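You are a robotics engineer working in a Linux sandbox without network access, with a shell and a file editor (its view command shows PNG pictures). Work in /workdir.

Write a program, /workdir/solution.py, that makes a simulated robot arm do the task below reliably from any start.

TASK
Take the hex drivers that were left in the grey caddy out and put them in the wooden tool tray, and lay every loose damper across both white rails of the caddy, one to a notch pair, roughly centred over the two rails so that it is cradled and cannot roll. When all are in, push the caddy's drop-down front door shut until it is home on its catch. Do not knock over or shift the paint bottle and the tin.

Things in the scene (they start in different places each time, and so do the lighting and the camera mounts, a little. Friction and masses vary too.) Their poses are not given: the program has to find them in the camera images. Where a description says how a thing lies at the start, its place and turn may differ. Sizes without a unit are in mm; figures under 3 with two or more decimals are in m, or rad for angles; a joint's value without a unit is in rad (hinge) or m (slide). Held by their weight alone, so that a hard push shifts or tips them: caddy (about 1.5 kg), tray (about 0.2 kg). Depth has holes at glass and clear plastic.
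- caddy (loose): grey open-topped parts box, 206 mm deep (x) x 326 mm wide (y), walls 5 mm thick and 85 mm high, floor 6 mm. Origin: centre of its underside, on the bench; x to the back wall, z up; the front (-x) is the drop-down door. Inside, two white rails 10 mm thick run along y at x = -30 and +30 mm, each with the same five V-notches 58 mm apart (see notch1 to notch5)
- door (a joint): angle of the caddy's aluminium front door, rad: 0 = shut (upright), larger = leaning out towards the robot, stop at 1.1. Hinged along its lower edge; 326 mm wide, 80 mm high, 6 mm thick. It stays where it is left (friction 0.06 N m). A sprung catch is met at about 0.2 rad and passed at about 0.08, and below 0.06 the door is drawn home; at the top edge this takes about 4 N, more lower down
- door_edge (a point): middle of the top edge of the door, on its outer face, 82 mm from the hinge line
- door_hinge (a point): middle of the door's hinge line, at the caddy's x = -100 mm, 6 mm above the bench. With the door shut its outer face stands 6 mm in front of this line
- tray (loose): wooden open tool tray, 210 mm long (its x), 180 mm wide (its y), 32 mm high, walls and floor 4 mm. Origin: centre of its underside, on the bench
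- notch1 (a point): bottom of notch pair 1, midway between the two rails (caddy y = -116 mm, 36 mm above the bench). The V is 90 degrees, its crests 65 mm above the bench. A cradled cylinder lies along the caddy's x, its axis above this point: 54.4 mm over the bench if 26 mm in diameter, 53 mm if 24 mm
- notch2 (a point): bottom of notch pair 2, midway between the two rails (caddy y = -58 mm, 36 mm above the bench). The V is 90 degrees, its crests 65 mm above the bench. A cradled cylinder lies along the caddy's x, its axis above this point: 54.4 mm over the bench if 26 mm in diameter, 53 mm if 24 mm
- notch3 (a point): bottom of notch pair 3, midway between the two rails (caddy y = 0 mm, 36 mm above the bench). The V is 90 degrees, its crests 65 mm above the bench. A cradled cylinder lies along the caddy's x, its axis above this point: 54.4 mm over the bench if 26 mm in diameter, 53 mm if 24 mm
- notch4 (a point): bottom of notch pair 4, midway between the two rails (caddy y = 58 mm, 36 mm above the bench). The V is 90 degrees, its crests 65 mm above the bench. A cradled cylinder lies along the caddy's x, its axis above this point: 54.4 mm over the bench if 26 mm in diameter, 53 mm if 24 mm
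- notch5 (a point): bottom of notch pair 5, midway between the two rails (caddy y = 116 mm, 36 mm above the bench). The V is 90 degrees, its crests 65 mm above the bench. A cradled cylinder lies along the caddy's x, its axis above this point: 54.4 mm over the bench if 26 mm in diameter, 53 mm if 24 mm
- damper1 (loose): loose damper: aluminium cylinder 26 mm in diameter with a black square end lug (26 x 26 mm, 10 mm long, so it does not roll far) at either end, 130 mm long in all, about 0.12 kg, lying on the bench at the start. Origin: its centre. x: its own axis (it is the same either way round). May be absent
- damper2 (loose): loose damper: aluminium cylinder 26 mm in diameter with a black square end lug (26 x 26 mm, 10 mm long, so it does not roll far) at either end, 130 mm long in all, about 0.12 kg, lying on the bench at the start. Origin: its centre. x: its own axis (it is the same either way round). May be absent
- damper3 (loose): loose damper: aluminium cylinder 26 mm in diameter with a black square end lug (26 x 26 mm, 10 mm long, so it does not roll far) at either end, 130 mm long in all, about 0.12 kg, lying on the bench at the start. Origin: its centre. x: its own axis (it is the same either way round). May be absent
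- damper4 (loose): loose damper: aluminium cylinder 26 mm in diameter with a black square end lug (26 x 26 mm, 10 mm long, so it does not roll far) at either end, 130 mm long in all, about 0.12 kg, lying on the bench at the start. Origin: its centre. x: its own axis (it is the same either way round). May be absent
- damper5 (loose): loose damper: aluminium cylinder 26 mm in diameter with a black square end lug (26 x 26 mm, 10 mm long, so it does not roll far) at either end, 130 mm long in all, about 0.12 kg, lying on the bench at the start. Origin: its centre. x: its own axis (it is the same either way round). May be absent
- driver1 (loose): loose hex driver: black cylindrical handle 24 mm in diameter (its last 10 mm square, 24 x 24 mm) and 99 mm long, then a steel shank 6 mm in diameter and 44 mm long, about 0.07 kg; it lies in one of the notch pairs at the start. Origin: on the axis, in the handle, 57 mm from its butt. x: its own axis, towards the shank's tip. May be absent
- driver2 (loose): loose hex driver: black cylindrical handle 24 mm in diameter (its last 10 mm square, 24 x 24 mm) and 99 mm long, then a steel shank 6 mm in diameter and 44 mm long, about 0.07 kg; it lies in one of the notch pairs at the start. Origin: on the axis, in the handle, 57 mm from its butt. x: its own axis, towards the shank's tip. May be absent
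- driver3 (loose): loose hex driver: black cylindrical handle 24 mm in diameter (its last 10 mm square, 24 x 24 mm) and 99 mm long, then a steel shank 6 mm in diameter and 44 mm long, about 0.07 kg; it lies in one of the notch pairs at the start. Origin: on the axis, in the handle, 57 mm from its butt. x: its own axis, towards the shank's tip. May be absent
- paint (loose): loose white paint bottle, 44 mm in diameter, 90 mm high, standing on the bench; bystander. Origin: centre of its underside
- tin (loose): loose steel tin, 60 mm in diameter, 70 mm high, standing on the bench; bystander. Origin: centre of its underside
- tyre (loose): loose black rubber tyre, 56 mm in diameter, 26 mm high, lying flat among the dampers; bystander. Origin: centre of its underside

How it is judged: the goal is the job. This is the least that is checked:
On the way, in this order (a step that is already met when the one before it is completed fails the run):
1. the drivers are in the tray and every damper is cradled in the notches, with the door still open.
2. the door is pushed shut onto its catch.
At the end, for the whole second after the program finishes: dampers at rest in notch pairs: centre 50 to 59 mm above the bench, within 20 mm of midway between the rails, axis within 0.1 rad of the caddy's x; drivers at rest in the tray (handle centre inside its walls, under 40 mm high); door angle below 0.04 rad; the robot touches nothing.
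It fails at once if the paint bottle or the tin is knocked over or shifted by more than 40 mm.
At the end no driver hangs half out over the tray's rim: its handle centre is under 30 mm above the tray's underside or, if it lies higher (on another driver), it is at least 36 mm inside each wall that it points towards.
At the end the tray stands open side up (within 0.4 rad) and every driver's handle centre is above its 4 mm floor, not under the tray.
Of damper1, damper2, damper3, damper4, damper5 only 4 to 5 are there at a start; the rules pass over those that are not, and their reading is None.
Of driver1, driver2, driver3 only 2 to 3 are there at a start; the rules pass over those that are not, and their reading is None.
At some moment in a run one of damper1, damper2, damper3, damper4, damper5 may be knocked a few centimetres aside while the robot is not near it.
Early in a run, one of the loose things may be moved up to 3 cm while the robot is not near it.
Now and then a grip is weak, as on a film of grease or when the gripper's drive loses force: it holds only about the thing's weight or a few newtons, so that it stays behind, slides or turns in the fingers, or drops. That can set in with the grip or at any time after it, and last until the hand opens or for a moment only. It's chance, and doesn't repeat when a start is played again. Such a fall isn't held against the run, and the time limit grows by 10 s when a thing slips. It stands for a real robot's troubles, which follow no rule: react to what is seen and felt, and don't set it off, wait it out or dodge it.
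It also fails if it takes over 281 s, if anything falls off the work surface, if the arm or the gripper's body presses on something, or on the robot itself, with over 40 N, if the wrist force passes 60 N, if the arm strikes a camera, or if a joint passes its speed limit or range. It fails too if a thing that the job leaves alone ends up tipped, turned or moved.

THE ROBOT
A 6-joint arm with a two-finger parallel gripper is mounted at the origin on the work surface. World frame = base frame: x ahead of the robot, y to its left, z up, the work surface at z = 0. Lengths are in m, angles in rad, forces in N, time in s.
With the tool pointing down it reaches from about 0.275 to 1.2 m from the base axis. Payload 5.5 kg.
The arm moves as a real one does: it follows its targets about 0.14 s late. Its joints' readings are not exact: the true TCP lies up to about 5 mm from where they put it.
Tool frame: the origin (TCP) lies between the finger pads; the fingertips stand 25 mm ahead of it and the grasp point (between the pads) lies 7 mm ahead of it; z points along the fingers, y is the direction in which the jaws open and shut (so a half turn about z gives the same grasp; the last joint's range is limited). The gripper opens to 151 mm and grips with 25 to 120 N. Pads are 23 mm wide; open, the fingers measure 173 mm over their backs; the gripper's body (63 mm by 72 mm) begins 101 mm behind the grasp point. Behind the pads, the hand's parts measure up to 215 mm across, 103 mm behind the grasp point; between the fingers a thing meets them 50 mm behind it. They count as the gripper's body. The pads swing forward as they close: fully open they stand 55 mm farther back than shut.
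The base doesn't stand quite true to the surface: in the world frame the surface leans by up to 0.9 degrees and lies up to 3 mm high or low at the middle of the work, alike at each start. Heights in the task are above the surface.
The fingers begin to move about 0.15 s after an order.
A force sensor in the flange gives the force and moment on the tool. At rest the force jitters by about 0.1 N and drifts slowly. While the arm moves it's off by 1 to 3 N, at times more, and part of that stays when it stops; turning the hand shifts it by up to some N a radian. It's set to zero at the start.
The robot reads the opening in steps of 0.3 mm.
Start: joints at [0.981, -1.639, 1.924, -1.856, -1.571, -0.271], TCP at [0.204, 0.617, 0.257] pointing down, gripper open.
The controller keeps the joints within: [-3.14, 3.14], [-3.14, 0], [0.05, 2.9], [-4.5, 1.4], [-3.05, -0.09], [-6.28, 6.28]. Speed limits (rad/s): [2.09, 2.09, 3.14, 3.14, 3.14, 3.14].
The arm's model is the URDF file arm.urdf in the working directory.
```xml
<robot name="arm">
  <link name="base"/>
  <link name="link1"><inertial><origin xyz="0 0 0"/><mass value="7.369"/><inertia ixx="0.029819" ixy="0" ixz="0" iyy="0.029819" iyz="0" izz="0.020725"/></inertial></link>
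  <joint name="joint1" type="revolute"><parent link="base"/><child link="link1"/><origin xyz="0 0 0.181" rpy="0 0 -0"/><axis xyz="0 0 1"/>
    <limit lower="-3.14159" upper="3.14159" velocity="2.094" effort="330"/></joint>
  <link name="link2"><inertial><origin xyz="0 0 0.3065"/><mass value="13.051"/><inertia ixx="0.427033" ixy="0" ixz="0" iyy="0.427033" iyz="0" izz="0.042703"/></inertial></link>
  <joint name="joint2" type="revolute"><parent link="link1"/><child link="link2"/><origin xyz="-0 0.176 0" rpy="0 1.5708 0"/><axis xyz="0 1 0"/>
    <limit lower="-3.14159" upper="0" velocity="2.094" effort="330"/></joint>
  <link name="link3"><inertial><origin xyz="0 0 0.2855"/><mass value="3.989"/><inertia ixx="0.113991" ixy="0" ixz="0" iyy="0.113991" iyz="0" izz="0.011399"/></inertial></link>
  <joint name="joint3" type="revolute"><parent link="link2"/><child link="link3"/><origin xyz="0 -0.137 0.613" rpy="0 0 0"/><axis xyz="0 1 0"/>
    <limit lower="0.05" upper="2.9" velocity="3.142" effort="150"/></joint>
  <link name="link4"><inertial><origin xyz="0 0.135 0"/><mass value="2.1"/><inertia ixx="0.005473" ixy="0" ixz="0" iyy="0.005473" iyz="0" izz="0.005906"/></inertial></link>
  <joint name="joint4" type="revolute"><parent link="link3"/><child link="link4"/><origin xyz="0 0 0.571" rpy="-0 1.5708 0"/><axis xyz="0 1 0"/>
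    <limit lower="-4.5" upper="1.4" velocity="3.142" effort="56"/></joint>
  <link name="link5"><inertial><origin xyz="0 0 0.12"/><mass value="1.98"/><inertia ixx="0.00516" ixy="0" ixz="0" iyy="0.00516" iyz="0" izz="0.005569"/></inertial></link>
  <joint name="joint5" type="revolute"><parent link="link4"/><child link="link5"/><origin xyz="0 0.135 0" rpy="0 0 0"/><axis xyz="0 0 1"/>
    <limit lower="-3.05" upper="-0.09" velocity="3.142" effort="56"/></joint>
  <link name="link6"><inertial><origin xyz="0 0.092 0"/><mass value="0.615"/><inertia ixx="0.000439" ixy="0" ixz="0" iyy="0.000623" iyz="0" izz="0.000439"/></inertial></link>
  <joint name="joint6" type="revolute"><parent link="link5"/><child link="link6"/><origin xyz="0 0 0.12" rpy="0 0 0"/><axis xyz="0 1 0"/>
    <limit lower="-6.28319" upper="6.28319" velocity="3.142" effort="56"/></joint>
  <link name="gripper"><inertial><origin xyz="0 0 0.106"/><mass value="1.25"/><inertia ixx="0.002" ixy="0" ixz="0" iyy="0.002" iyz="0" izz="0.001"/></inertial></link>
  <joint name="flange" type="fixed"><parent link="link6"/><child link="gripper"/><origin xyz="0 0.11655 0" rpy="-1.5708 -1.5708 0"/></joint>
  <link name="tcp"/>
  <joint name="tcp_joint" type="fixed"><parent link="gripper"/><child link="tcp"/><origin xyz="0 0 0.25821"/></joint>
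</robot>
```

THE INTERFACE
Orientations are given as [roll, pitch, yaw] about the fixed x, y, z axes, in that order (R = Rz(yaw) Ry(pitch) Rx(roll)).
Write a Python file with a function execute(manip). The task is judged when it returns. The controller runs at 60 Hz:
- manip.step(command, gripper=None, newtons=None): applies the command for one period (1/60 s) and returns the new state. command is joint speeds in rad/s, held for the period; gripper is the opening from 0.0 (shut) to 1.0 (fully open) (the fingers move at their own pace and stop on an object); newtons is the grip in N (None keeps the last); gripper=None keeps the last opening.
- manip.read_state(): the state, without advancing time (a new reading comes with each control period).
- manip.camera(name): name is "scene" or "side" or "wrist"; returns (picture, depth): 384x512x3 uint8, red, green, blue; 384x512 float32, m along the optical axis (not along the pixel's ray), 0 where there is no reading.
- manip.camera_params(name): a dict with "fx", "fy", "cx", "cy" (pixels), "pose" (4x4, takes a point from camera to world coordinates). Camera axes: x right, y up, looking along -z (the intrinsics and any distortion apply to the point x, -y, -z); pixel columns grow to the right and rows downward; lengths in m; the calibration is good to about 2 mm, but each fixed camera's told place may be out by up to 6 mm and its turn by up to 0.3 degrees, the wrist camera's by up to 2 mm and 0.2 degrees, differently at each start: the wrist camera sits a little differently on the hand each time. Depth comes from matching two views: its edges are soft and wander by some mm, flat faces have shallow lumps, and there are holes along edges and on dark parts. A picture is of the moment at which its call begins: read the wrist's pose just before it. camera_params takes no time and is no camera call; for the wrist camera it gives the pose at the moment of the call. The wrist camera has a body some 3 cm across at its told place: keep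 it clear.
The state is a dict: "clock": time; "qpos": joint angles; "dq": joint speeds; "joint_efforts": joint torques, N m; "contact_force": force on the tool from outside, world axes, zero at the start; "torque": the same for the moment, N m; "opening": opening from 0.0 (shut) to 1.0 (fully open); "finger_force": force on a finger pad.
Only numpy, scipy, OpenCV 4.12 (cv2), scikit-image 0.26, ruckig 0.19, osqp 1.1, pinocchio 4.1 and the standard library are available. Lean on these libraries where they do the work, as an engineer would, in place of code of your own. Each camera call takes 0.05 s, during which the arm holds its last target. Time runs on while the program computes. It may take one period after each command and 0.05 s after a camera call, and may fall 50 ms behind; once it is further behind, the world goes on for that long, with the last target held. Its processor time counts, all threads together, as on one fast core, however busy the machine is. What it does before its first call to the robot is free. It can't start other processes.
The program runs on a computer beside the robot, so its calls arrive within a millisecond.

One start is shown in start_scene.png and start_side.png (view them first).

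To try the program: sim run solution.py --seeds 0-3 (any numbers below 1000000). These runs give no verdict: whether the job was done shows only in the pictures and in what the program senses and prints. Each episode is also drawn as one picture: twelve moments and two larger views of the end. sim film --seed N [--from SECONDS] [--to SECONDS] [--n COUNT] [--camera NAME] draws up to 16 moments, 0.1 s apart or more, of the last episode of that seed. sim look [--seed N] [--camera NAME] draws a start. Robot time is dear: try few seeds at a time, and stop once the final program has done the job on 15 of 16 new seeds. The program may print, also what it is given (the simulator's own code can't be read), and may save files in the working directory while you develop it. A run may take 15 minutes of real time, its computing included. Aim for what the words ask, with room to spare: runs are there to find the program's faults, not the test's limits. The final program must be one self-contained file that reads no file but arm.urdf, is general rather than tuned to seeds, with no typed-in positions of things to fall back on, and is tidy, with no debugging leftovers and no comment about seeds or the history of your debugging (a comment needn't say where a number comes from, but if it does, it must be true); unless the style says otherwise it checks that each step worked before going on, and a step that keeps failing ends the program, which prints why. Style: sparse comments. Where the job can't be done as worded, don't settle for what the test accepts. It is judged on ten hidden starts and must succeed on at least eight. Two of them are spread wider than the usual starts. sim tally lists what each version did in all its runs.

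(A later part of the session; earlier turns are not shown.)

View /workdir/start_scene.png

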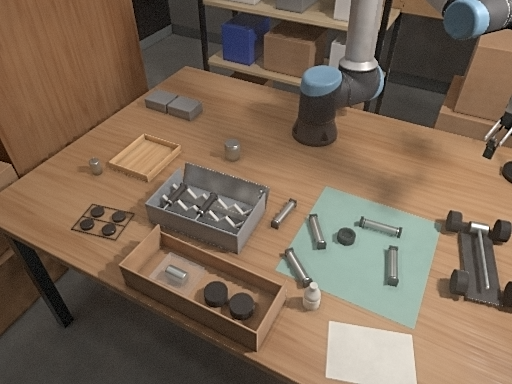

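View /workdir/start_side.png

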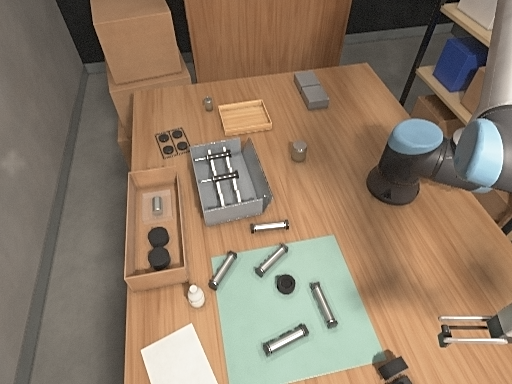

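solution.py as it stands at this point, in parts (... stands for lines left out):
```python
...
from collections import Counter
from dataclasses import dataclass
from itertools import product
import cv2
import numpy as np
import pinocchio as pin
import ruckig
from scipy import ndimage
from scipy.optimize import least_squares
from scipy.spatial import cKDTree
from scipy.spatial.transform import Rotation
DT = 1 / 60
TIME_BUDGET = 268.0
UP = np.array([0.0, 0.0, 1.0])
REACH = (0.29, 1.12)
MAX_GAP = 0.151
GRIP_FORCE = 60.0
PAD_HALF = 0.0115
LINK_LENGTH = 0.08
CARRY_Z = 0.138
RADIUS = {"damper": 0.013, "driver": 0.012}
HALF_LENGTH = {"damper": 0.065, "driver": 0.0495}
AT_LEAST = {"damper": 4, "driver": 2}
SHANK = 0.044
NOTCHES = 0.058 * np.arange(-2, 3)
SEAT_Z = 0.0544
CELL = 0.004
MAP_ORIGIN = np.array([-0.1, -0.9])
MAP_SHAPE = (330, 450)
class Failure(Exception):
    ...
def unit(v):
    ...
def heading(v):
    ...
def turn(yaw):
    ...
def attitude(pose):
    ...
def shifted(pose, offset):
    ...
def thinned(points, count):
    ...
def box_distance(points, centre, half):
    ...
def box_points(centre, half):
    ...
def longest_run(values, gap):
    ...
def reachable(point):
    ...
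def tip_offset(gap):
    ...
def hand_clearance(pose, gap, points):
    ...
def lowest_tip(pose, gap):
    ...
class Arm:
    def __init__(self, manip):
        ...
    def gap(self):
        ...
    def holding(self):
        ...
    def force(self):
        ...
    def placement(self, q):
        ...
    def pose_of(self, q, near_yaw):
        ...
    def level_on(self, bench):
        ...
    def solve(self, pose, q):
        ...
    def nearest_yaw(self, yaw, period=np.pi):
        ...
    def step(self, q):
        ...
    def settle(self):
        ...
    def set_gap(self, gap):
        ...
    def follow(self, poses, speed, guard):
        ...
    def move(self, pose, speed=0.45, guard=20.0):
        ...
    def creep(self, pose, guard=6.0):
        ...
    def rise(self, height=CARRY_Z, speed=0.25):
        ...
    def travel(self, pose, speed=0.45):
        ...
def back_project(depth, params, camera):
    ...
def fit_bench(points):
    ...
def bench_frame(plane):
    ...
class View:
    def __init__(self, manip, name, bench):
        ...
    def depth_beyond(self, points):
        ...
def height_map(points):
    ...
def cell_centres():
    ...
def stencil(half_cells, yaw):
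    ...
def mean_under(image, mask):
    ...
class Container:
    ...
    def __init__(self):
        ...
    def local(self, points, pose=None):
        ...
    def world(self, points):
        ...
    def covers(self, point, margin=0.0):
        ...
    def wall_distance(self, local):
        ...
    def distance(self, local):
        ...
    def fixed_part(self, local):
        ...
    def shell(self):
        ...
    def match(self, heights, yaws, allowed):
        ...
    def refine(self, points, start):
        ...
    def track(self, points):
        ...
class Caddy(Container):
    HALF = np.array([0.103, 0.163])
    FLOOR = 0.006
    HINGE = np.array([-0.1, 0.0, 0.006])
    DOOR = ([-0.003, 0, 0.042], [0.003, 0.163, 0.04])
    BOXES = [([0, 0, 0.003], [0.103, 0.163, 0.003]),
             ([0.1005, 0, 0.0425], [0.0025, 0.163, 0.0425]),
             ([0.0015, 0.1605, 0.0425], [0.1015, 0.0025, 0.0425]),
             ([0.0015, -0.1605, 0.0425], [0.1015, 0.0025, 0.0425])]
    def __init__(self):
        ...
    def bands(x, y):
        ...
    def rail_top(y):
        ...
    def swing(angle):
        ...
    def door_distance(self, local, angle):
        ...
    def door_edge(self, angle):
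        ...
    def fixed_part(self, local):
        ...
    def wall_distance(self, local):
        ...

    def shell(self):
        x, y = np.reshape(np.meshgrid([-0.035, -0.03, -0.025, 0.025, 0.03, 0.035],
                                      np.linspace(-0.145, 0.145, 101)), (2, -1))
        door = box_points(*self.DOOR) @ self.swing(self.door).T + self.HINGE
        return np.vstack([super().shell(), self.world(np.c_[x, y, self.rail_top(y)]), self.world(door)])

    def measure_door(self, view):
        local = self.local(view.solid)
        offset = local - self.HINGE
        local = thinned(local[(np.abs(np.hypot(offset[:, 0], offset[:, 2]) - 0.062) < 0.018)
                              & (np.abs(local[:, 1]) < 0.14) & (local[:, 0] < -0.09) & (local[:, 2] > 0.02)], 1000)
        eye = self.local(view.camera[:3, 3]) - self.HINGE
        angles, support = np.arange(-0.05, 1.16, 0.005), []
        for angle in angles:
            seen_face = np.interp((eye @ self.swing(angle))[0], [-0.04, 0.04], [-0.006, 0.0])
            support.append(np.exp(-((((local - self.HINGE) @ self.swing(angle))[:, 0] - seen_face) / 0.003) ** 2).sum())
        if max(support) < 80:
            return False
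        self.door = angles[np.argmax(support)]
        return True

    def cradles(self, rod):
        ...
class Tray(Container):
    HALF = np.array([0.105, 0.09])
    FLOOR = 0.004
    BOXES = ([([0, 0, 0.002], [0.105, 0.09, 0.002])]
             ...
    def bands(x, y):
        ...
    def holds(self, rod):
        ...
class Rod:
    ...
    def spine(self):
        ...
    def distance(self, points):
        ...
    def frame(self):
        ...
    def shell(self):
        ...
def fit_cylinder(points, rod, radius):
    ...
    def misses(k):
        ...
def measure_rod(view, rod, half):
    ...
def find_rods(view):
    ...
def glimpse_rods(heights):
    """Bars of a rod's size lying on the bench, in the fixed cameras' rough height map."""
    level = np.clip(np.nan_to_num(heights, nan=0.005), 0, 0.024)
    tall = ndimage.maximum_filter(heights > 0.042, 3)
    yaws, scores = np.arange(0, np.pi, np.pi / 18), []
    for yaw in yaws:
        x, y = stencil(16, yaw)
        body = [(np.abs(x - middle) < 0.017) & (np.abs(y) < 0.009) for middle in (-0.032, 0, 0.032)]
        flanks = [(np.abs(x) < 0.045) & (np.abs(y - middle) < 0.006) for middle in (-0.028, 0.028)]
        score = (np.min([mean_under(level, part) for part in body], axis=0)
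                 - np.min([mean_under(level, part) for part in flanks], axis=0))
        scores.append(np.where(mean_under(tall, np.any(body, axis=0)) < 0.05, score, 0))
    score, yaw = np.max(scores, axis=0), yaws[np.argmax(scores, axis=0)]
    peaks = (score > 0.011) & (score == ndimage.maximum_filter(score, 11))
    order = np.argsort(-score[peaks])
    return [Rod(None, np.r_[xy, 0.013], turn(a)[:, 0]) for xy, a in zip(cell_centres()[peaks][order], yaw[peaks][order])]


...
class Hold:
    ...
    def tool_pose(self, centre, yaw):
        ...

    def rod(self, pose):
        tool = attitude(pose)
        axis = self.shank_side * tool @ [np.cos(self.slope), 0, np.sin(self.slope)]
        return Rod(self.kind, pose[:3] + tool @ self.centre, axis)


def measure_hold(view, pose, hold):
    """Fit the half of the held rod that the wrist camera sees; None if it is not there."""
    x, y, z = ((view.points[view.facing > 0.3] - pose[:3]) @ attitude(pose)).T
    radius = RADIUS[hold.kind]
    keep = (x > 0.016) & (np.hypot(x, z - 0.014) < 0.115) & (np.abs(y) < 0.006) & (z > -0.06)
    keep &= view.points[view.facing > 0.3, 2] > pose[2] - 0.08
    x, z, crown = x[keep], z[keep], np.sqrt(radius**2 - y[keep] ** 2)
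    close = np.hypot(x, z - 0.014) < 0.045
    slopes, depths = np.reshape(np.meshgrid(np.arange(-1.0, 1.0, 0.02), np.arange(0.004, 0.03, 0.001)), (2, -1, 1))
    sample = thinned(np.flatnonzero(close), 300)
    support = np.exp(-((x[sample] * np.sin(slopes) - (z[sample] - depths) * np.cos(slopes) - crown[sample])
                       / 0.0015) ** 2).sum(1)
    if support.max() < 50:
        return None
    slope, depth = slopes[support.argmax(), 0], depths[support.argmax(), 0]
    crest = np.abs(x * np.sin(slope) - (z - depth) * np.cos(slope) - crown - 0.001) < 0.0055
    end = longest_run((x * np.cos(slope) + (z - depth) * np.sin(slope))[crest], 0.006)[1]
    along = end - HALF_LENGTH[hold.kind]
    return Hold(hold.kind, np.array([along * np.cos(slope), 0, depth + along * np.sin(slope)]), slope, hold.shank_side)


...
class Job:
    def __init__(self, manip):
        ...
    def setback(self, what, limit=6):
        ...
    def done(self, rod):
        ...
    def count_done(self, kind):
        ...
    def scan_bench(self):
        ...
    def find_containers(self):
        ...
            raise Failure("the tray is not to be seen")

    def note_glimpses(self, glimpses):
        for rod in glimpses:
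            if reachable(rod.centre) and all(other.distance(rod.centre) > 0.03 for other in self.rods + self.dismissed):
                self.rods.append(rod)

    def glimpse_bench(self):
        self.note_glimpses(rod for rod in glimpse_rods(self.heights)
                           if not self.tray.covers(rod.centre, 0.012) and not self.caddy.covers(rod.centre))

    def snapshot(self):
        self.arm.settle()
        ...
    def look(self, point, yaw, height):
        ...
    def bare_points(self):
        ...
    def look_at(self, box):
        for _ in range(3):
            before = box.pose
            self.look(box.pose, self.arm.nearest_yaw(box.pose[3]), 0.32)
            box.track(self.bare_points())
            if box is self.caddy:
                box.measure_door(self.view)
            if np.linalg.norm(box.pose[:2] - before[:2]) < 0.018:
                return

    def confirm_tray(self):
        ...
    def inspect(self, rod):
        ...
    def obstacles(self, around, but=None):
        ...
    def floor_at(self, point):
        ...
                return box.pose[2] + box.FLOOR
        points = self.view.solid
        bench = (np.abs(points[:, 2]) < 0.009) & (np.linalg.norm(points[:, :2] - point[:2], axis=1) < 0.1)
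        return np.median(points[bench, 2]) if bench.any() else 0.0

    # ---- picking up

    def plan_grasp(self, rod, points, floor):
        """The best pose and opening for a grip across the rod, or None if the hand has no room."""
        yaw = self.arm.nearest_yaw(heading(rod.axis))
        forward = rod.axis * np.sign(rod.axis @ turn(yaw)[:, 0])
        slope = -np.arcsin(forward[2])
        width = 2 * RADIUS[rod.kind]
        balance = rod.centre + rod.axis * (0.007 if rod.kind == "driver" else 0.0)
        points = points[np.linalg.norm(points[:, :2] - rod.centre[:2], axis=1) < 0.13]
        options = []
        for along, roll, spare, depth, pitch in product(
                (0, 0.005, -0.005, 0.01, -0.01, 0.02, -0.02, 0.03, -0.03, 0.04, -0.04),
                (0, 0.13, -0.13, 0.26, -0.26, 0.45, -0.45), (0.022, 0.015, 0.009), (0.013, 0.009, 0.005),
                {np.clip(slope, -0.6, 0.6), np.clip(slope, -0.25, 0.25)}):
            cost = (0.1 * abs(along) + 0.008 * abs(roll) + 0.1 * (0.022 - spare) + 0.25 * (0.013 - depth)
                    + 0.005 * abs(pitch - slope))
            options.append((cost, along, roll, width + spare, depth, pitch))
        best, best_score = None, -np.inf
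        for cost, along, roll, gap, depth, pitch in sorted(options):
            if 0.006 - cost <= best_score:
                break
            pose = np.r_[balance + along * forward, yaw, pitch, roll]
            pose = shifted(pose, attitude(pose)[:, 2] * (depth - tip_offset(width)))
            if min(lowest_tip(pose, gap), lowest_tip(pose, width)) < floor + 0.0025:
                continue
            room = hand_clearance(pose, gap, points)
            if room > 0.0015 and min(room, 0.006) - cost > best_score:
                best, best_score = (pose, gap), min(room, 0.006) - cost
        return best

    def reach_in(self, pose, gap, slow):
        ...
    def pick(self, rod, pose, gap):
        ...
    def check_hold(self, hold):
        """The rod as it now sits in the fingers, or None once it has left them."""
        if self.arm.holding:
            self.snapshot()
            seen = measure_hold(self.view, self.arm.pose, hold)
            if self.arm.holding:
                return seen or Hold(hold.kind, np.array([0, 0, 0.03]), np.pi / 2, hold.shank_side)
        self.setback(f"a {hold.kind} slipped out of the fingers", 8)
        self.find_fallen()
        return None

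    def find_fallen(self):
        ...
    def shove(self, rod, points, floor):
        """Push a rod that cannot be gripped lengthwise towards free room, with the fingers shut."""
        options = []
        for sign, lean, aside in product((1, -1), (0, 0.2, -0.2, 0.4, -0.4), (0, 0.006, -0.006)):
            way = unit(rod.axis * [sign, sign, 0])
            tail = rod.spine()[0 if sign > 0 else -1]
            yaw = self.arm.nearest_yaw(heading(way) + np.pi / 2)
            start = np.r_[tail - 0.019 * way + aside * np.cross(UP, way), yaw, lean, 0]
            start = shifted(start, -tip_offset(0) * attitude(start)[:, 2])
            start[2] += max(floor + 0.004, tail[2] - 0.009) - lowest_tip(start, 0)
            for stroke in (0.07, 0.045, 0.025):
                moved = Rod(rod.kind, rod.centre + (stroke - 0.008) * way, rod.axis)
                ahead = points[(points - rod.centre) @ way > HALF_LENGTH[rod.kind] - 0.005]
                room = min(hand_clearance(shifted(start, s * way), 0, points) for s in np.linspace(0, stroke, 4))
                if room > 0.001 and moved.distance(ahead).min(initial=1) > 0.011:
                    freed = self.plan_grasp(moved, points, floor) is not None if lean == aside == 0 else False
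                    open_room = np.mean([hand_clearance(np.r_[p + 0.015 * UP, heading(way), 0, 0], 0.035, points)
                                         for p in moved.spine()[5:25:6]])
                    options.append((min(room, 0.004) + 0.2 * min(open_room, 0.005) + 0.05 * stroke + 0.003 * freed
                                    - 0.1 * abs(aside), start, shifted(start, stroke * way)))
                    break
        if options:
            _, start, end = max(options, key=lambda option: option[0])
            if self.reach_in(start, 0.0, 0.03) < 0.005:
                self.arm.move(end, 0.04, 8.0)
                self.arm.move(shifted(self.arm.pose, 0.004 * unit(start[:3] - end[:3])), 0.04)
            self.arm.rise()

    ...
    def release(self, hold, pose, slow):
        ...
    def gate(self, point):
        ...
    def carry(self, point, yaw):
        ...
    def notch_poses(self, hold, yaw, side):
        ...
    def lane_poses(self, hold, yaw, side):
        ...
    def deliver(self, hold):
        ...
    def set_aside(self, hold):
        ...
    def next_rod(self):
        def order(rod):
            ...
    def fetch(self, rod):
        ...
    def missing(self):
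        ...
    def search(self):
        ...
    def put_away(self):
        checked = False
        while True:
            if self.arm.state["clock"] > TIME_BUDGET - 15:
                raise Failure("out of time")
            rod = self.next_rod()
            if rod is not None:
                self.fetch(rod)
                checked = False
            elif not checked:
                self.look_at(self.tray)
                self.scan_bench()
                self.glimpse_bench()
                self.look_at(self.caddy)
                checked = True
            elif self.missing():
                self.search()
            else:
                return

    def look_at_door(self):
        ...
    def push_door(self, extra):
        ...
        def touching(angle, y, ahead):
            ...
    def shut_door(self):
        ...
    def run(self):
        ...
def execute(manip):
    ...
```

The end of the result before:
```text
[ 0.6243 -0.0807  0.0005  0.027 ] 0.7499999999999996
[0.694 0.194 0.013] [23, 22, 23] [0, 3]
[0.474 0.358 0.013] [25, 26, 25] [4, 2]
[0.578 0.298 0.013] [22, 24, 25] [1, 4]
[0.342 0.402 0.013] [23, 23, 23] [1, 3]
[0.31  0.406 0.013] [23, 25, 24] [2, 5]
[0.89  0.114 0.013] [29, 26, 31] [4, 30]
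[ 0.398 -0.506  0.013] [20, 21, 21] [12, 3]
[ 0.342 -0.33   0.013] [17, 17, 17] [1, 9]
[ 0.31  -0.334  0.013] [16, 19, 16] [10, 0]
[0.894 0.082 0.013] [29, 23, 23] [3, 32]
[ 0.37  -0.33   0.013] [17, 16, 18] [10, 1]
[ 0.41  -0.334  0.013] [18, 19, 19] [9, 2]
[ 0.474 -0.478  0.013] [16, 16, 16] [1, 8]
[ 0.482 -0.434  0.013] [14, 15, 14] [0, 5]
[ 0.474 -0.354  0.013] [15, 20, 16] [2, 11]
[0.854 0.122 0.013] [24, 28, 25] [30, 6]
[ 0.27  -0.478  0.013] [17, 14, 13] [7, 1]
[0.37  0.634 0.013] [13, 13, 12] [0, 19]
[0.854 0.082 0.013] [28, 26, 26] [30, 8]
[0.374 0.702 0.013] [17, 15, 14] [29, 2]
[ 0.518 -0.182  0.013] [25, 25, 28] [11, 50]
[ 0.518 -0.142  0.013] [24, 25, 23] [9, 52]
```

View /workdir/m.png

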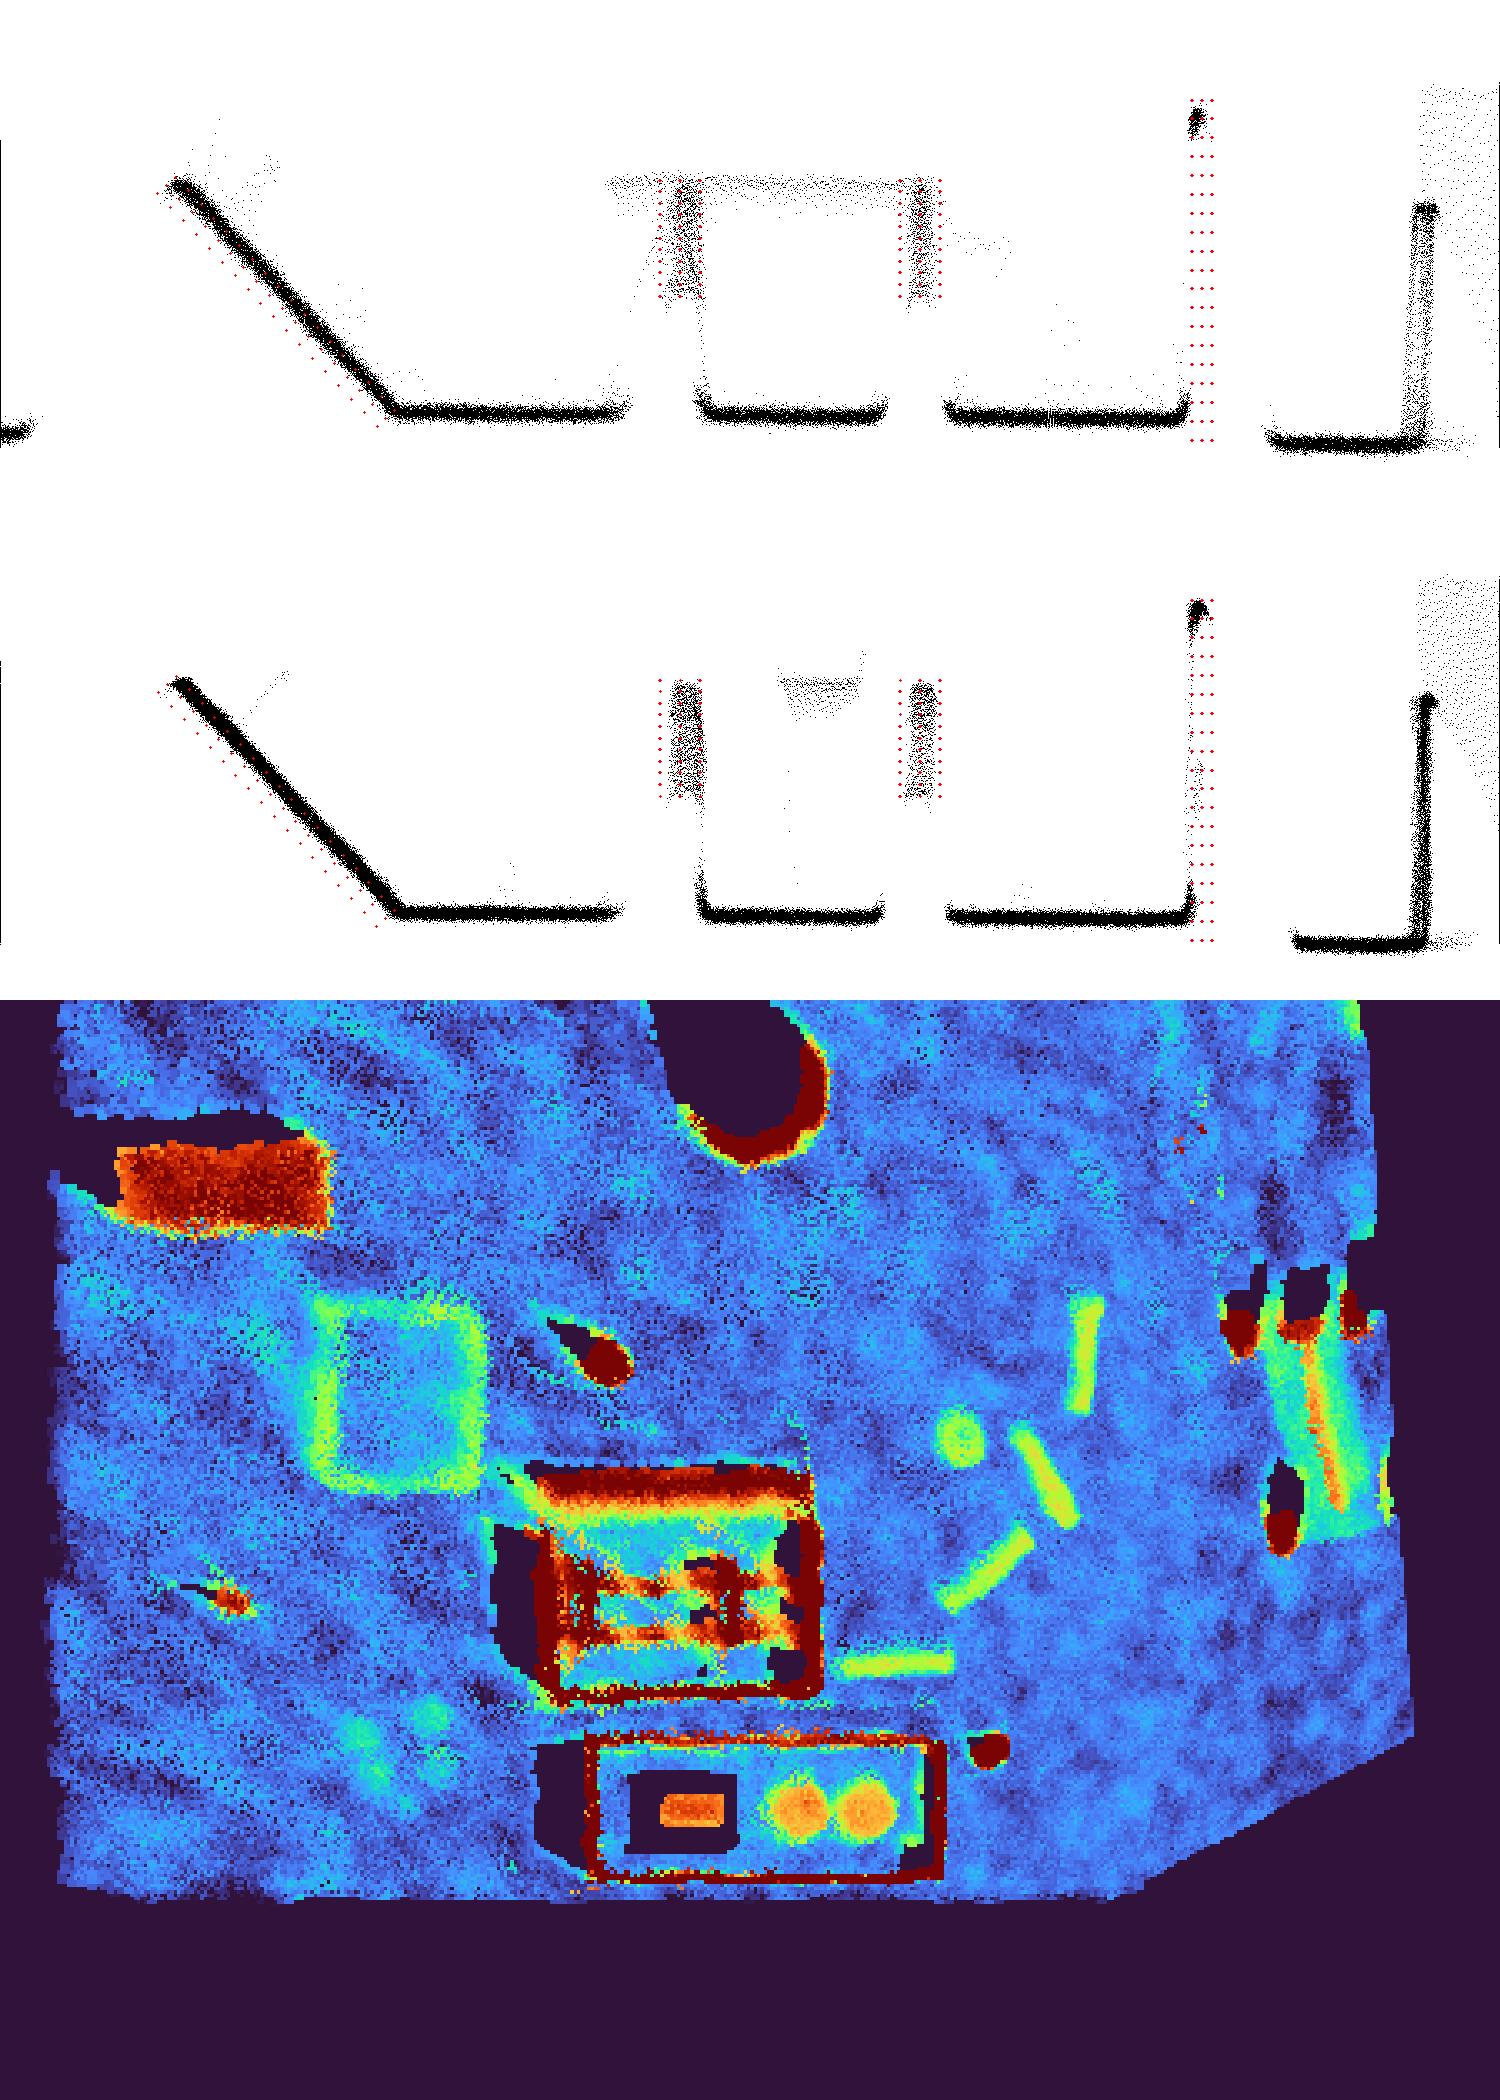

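```bash
cd /workdir; python - <<'E'
s=open('solution.py').read()
def rep(a,b):
    global s
    assert s.count(a)==1,a
    s=s.replace(a,b)
rep('''    level = np.clip(np.nan_to_num(heights, nan=0.005), 0, 0.024)
    tall = ndimage.maximum_filter(heights > 0.042, 3)
''','''    tall = heights > 0.042
    level = np.where(tall | np.isnan(heights), 0.005, np.clip(heights, 0, 0.024))
''')
rep('''        flanks = [(np.abs(x) < 0.045) & (np.abs(y - middle) < 0.006) for middle in (-0.028, 0.028)]
        score = (np.min([mean_under(level, part) for part in body], axis=0)
                 - np.min([mean_under(level, part) for part in flanks], axis=0))
''','''        flanks = (np.abs(x) < 0.045) & (np.abs(np.abs(y) - 0.028) < 0.006)
        score = np.min([mean_under(level, part) for part in body], axis=0) - mean_under(level, flanks)
''')
rep("score > 0.011","score > 0.0125")
rep("not self.tray.covers(rod.centre, 0.012) and not self.caddy.covers(rod.centre))","not any(box.covers(rod.centre, 0.012) for box in (self.caddy, self.tray)))")
open('solution.py','w').write(s)
E
cat > dev/tail.py <<'E'

import pickle, traceback, os
np.set_printoptions(precision=4, suppress=True, linewidth=200)
LOG=[]; VIEWS=[]; TR=[]; JOB=[None]; FIRST=[None]
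def L(*a): LOG.append(f"[{JOB[0].arm.state['clock']:.1f}] "+' '.join(str(x) for x in a))
class Spy:
    def __init__(s,m): s.m=m; s.hook=None
    def read_state(s): return s.m.read_state()
    def camera_params(s,n): return s.m.camera_params(n)
    def camera(s,n):
        P=s.m.camera_params(n); st=s.m.read_state(); im,d=s.m.camera(n); j=JOB[0]
        VIEWS.append(dict(name=n,P=P,im=im,d=d,st=st,pose=j.arm.pose.copy(),bench=j.arm.bench.homogeneous,caddy=j.caddy.pose,door=j.caddy.door,tray=j.tray.pose)); return im,d
    def step(s,c,gripper=None,newtons=None):
        if s.hook: gripper=s.hook(gripper)
        st=s.m.step(c,gripper=gripper,newtons=newtons); TR.append(np.r_[st['clock'],st['contact_force'],st['opening'],st['finger_force'],st['qpos']]); return st
def wrap(cls,name,fmt):
    f=getattr(cls,name) if cls else globals()[name]
    def g(*a,**k):
        r=f(*a,**k); t=fmt(r,*a)
        if t is not None: L(name,t)
        return r
    setattr(cls,name,g) if cls else globals().__setitem__(name,g)
def R(r): 
    j=JOB[0]
    return 'None' if r is None else f"{r.kind}{'*' if j.done(r) else ''} c{(j.caddy.local(r.centre)*1000).round().astype(int)} a{(r.axis@turn(j.caddy.pose[3])).round(2)}"
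wrap(Container,'match',lambda r,s,h,y,a: f"{type(s).__name__} {r}" if len(y)>7 else None)
wrap(Container,'track',lambda r,s,p: f"{type(s).__name__} {s.pose}")
wrap(Caddy,'measure_door',lambda r,s,p: f"{r} {s.door:.3f}")
wrap(Job,'look',lambda r,s,*a: f"v{len(VIEWS)-1} "+' | '.join(R(x) for x in r)+f"  known {len(s.rods)}")
wrap(Job,'glimpse_bench',lambda r,s: [x.centre[:2] for x in s.rods if x.kind is None])
wrap(Job,'inspect',lambda r,s,x: R(x)+' -> '+R(r))
wrap(Job,'plan_grasp',lambda r,s,x,p,f: r and f"{r[0]-np.r_[x.centre,0,0,0]} gap {r[1]:.3f} room {hand_clearance(*r,p):.4f} floor {f:.4f}")
wrap(Job,'reach_in',lambda r,s,*a: f"short {r:.4f} F {s.arm.force}")
wrap(None,'measure_hold',lambda r,v,p,h: f"v{len(VIEWS)-1} {r and (r.centre,round(r.slope,2))} was {h.centre} gap {JOB[0].arm.gap:.4f}")
wrap(Arm,'follow',lambda r,s,p,v,g: None if r else f"GUARD {g} at {s.pose}")
wrap(Job,'setback',lambda r,s,w,*a: w)
for n in ('shove','set_aside','search','push_door'): wrap(Job,n,lambda r,*a:'done')
def execute(manip):
    spy=Spy(manip); j=JOB[0]=Job(spy)
    if 'inject' in globals(): inject(j,spy)
    try: j.run()
    except Failure as e: print('Stopped:',e)
    except Exception: print(traceback.format_exc())
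    key=f"{abs(VIEWS[0]['P']['pose'][0][3]*1e5)%1e4:04.0f}"
    print('key',key,'maxF',np.linalg.norm(np.array(TR)[:,1:4],axis=1).max().round(1))
    open(f'data/{key}.log','w').write('\n'.join(LOG)+'\n')
    pickle.dump((VIEWS,np.array(TR)),open(f'data/{key}.pkl','wb'))
E
cat > dev/go.sh <<'E'
cd /workdir; cat solution.py dev/tail.py $2 > dev/run.py; sim run dev/run.py --seeds $1
E
time sh dev/go.sh 3; cat $(ls -t data/*.log | head -1)
```

```text
seed 3: ran (138.53 s, 8.13 s of it while the program computed)
  peaks (forces smoothed over 0.04 s; joint_speed as a share of its limit): {'wrist_N': 20.09, 'joint_speed': 0.66}
  printed:
    58 s: no room for the fingers round a damper
    129 s: the door is not home
    Done: 2 drivers in the tray, 4 dampers cradled, door at 0.01 rad.
    key 8967 maxF 36.1
seed 3 drawn, picture: /workdir/pics/film_2_3.png
1 run
[0.0] match Caddy (np.float32(2.4900978), array([ 0.63 , -0.086,  0.   ,  0.   ]))
[0.0] match Tray (np.float32(2.4104986), array([ 0.378 , -0.422 ,  0.    , -0.0308]))
[0.0] glimpse_bench [array([0.47 , 0.354]), array([0.694, 0.19 ]), array([0.342, 0.402]), array([0.574, 0.298]), array([ 0.514, -0.146]), array([ 0.51 , -0.014]), array([ 0.506, -0.238])]
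[6.1] look v2   known 7
[6.1] match Tray (np.float32(2.690678), array([ 0.374 , -0.41  ,  0.    , -0.0708]))
[6.1] track Tray [ 0.3749 -0.4089 -0.0004 -0.0601]
[8.3] look v3 driver c[-16  62  53] a[ 1.    0.04 -0.02] | driver c[ -13 -111   53] a[ 1.    0.01 -0.01]  known 9
[8.3] track Caddy [ 0.6244 -0.0806  0.0002  0.0244]
[8.3] measure_door True 0.760
[9.7] look v4 driver c[-10  58  52] a[ 1.   -0.02 -0.01] | driver c[ -10 -115   52] a[ 1.    0.   -0.01]  known 9
[9.7] inspect driver c[ -10 -116   52] a[ 1.   -0.01 -0.01] -> driver c[ -10 -115   52] a[ 1.    0.   -0.01]
[9.7] track Caddy [ 0.6239 -0.0812  0.      0.0247]
[9.7] plan_grasp [0.0071 0.0002 0.0111 0.0244 0.0061 0.    ] gap 0.039 room 0.0060 floor 0.0060
[12.9] reach_in short 0.0000 F [-0.0978 -2.0082 -1.0776]
[14.5] measure_hold v5 (array([-0.0063,  0.    ,  0.0097]), np.float64(0.04)) was [-0.007  -0.      0.0111] gap 0.0201
[17.1] measure_hold v6 (array([-0.0063,  0.    ,  0.0097]), np.float64(0.04)) was [-0.0063  0.      0.0097] gap 0.0201
[17.1] track Tray [ 0.3769 -0.4106 -0.0009 -0.0615]
[19.8] reach_in short 0.0000 F [ 0.5259 -2.5763 -1.0512]
[22.2] look v7 driver* c[-283 -367   14] a[ 1.   -0.09 -0.01]  known 9
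[22.2] track Tray [ 0.3755 -0.4091 -0.0009 -0.0566]
[24.2] look v8 damper c[ 71 261  13] a[ 0.03 -1.   -0.  ] | driver c[-8 58 52] a[ 1.    0.   -0.01]  known 9
[24.2] inspect driver c[-9 59 52] a[ 1.   -0.02 -0.01] -> driver c[-8 58 52] a[ 1.    0.   -0.01]
[24.2] track Caddy [ 0.6243 -0.0795  0.0003  0.0319]
[24.2] plan_grasp [0.0071 0.0002 0.011  0.0253 0.0077 0.    ] gap 0.046 room 0.0125 floor 0.0063
[27.5] reach_in short 0.0000 F [-0.648  -2.3925 -1.7262]
[29.2] measure_hold v9 (array([-0.0057,  0.    ,  0.0109]), np.float64(0.02)) was [-0.007   0.      0.0111] gap 0.0201
[32.3] measure_hold v10 (array([-0.0054,  0.    ,  0.0109]), np.float64(0.02)) was [-0.0057  0.      0.0109] gap 0.0201
[32.3] track Tray [ 0.3766 -0.4097 -0.0013 -0.0582]
[34.9] reach_in short 0.0000 F [ 0.9167 -2.3104 -1.3232]
[37.3] look v11 driver* c[-286 -367   14] a[ 1.   -0.1  -0.01] | driver* c[-283 -319   15] a[ 1.   -0.09 -0.02]  known 9
[37.3] track Tray [ 0.3755 -0.4091 -0.0005 -0.0615]
[40.0] look v12 damper c[ 76 257  15] a[ 0.02 -1.    0.  ]  known 9
[40.0] inspect damper c[ 73 259  13] a[ 0.02 -1.   -0.  ] -> damper c[ 76 257  15] a[ 0.02 -1.    0.  ]
[40.0] plan_grasp [-0.      0.      0.0149 -1.5228 -0.0032  0.    ] gap 0.048 room 0.0323 floor 0.0020
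[43.4] reach_in short 0.0000 F [-2.2564 -2.8451  0.1289]
[45.0] measure_hold v13 (array([-0.001,  0.   ,  0.017]), np.float64(0.02)) was [ 0.     -0.      0.0149] gap 0.0213
[48.6] measure_hold v14 (array([-0.0012,  0.    ,  0.016 ]), np.float64(0.04)) was [-0.001  0.     0.017] gap 0.0213
[48.6] track Caddy [ 0.626  -0.0802 -0.0002  0.0306]
[51.5] reach_in short 0.0000 F [-2.3029  3.0788  7.2614]
[53.8] look v15 damper* c[  -1 -116   55] a[ 1.   -0.   -0.01] | driver* c[-282 -321   17] a[ 1.   -0.08 -0.01]  known 9
[53.8] track Caddy [ 0.6243 -0.0806  0.0003  0.0258]
[53.8] measure_door True 0.760
[55.8] look v16 damper* c[   2 -115   53] a[ 1.    0.   -0.01]  known 9
[57.0] look v17 damper* c[  -1 -115   53] a[ 1.    0.01 -0.01]  known 10
[57.0] inspect None c[-112  -62   13] a[0.03 1.   0.  ] -> None
[58.3] look v18 damper c[-158   98   50] a[ 0.01 -1.   -0.01]  known 10
[58.3] inspect None c[-113   70   13] a[-0.15  0.99  0.  ] -> damper c[-158   98   50] a[ 0.01 -1.   -0.01]
[58.3] setback no room for the fingers round a damper
[60.4] look v19   known 10
[61.5] look v20   known 10
[61.5] inspect None c[-122 -154   13] a[0.52 0.85 0.  ] -> None
[62.8] look v21 damper* c[   1 -115   53] a[ 1.   -0.01 -0.01]  known 9
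[64.0] look v22 damper* c[   1 -115   53] a[ 1.    0.01 -0.02]  known 9
[64.0] inspect None c[-158  -60   49] a[ 0.02 -1.   -0.01] -> None
[66.0] look v23   known 7
[67.0] look v24 damper c[-150  441   15] a[ 0.77  0.63 -0.01] | damper c[-51 423  15] a[ 0.65 -0.76 -0.  ]  known 7
[67.0] inspect None c[-40 380  13] a[-0.62  0.78  0.  ] -> damper c[-51 423  15] a[ 0.65 -0.76 -0.  ]
[67.0] plan_grasp [ 0.     -0.0001  0.0149  2.3057 -0.005   0.    ] gap 0.048 room 0.0513 floor 0.0023
[70.6] reach_in short 0.0000 F [-1.5018  0.3893 -0.8877]
[72.3] measure_hold v25 (array([-0.0005,  0.    ,  0.017 ]), np.float64(0.0)) was [0.     0.     0.0149] gap 0.0217
[75.1] measure_hold v26 (array([-0.0005,  0.    ,  0.017 ]), np.float64(0.0)) was [-0.0005  0.      0.017 ] gap 0.0217
[75.1] track Caddy [ 0.6228 -0.0808  0.0002  0.0228]
[77.4] reach_in short 0.0000 F [-2.8994 -1.2833 -2.327 ]
[79.7] look v27 damper* c[  0 -59  55] a[1.   0.01 0.  ] | damper* c[   3 -117   56] a[ 1.   -0.01 -0.01]  known 7
[79.7] track Caddy [ 0.6226 -0.083   0.0009  0.026 ]
[79.7] measure_door False 0.760
[81.8] look v28 damper c[-145  445   15] a[ 0.77  0.64 -0.  ]  known 7
[81.8] inspect damper c[-148  443   15] a[ 0.77  0.63 -0.01] -> damper c[-145  445   15] a[ 0.77  0.64 -0.  ]
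[81.8] plan_grasp [ 0.      0.      0.0149  3.8572 -0.0031  0.    ] gap 0.048 room 0.0454 floor 0.0027
[85.2] reach_in short 0.0000 F [-3.4341 -2.2179 -0.1589]
[86.8] measure_hold v29 (array([-0.0011,  0.    ,  0.016 ]), np.float64(0.04)) was [ 0.     -0.      0.0149] gap 0.0213
[89.6] measure_hold v30 (array([-0.001,  0.   ,  0.016]), np.float64(0.04)) was [-0.0011  0.      0.016 ] gap 0.0213
[89.6] track Caddy [ 0.6234 -0.0816  0.0004  0.0264]
[92.6] reach_in short 0.0000 F [-4.7581  4.1022  4.3757]
[94.8] look v31 damper* c[ -2 -58  55] a[1.   0.01 0.  ] | damper* c[-2 -1 55] a[ 1. -0. -0.] | damper* c[   4 -116   55] a[ 1.   -0.01 -0.01]  known 7
[94.8] track Caddy [ 0.6224 -0.083   0.001   0.0263]
[94.8] measure_door False 0.760
[97.2] look v32 damper c[-287  487   15] a[ 0.99 -0.15  0.  ]  known 7
[97.2] inspect None c[-268  492   12] a[-0.98  0.2   0.  ] -> damper c[-287  487   15] a[ 0.99 -0.15  0.  ]
[97.2] plan_grasp [-0.      0.      0.0149  3.0219  0.0029  0.    ] gap 0.048 room 0.0925 floor 0.0024
[100.6] reach_in short 0.0000 F [-3.2389  0.2084 -0.37  ]
[102.2] measure_hold v33 (array([-0.0001,  0.    ,  0.021 ]), np.float64(0.04)) was [-0.      0.      0.0149] gap 0.0201
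[105.3] measure_hold v34 (array([0.0007, 0.    , 0.023 ]), np.float64(-0.02)) was [-0.0001  0.      0.021 ] gap 0.0201
[105.3] track Caddy [ 0.6233 -0.0819  0.0007  0.0381]
[107.7] reach_in short 0.0000 F [-2.6311 -0.7148 -2.1387]
[109.9] look v35 damper* c[-2 -1 55] a[ 1.   -0.02  0.  ] | damper* c[ -2 -58  55] a[1. 0. 0.] | damper* c[   2 -116   55] a[ 1.   -0.03 -0.01] | damper* c[ 0 57 54] a[ 1. -0. -0.]  known 7
[109.9] track Caddy [ 0.6226 -0.0829  0.0009  0.0253]
[109.9] measure_door False 0.760
[112.4] look v36   known 7
[113.6] look v37   known 7
[113.6] inspect None c[-492 -427   42] a[ 1.   -0.07 -0.02] -> None
[115.2] look v38 damper* c[ -2 -55  52] a[ 1.    0.01 -0.01] | driver* c[-277 -320   14] a[ 0.99 -0.1  -0.02] | driver* c[-281 -369   14] a[ 0.99 -0.11 -0.  ]  known 6
[115.2] track Tray [ 0.3755 -0.4119 -0.     -0.06  ]
[115.2] glimpse_bench []
[118.0] look v41 damper* c[  0 -57  55] a[ 1.    0.01 -0.  ] | damper* c[   5 -115   55] a[ 1.    0.01 -0.  ] | damper* c[-1  0 55] a[ 1.  0. -0.] | damper* c[ 0 57 54] a[ 1.    0.01 -0.  ]  known 6
[118.0] track Caddy [ 0.6224 -0.083   0.001   0.0272]
[118.0] measure_door False 0.760
[119.3] look v42 damper* c[-1  0 53] a[ 1.  0. -0.] | damper c[-155  -75   49] a[-0.   -1.    0.01]  known 7
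[119.3] track Caddy [ 0.6222 -0.0816  0.0003  0.0389]
[119.3] measure_door True 0.740
[123.1] reach_in short 0.0000 F [-3.6187 -0.7902 -0.4176]
[127.5] push_door done
[128.6] look v43 damper* c[   8 -116   54] a[ 1.   -0.01 -0.  ]  known 6
[128.6] track Caddy [ 0.6298 -0.0823  0.0003  0.0162]
[128.6] measure_door True 0.150
[128.6] setback the door is not home
[131.9] reach_in short 0.0000 F [-2.6479 -1.6114 -1.0072]
[134.5] push_door done
[135.7] look v44 damper* c[   6 -115   54] a[ 1.   -0.   -0.01]  known 6
[135.7] track Caddy [ 0.6298 -0.0824  0.0004  0.0163]
[135.7] measure_door True -0.035
[136.9] look v45 damper* c[ 0  0 55] a[ 1.   -0.01 -0.01] | damper* c[  1 -58  55] a[ 1.  0. -0.] | damper* c[   4 -116   55] a[ 1.   -0.01 -0.01] | damper* c[ 1 57 55] a[ 1.   -0.01 -0.  ]  known 6
[136.9] track Caddy [ 0.6305 -0.0832  0.001   0.0178]
[136.9] measure_door True 0.010

real	2m24.025s
user	0m0.029s
sys	0m0.005s
```

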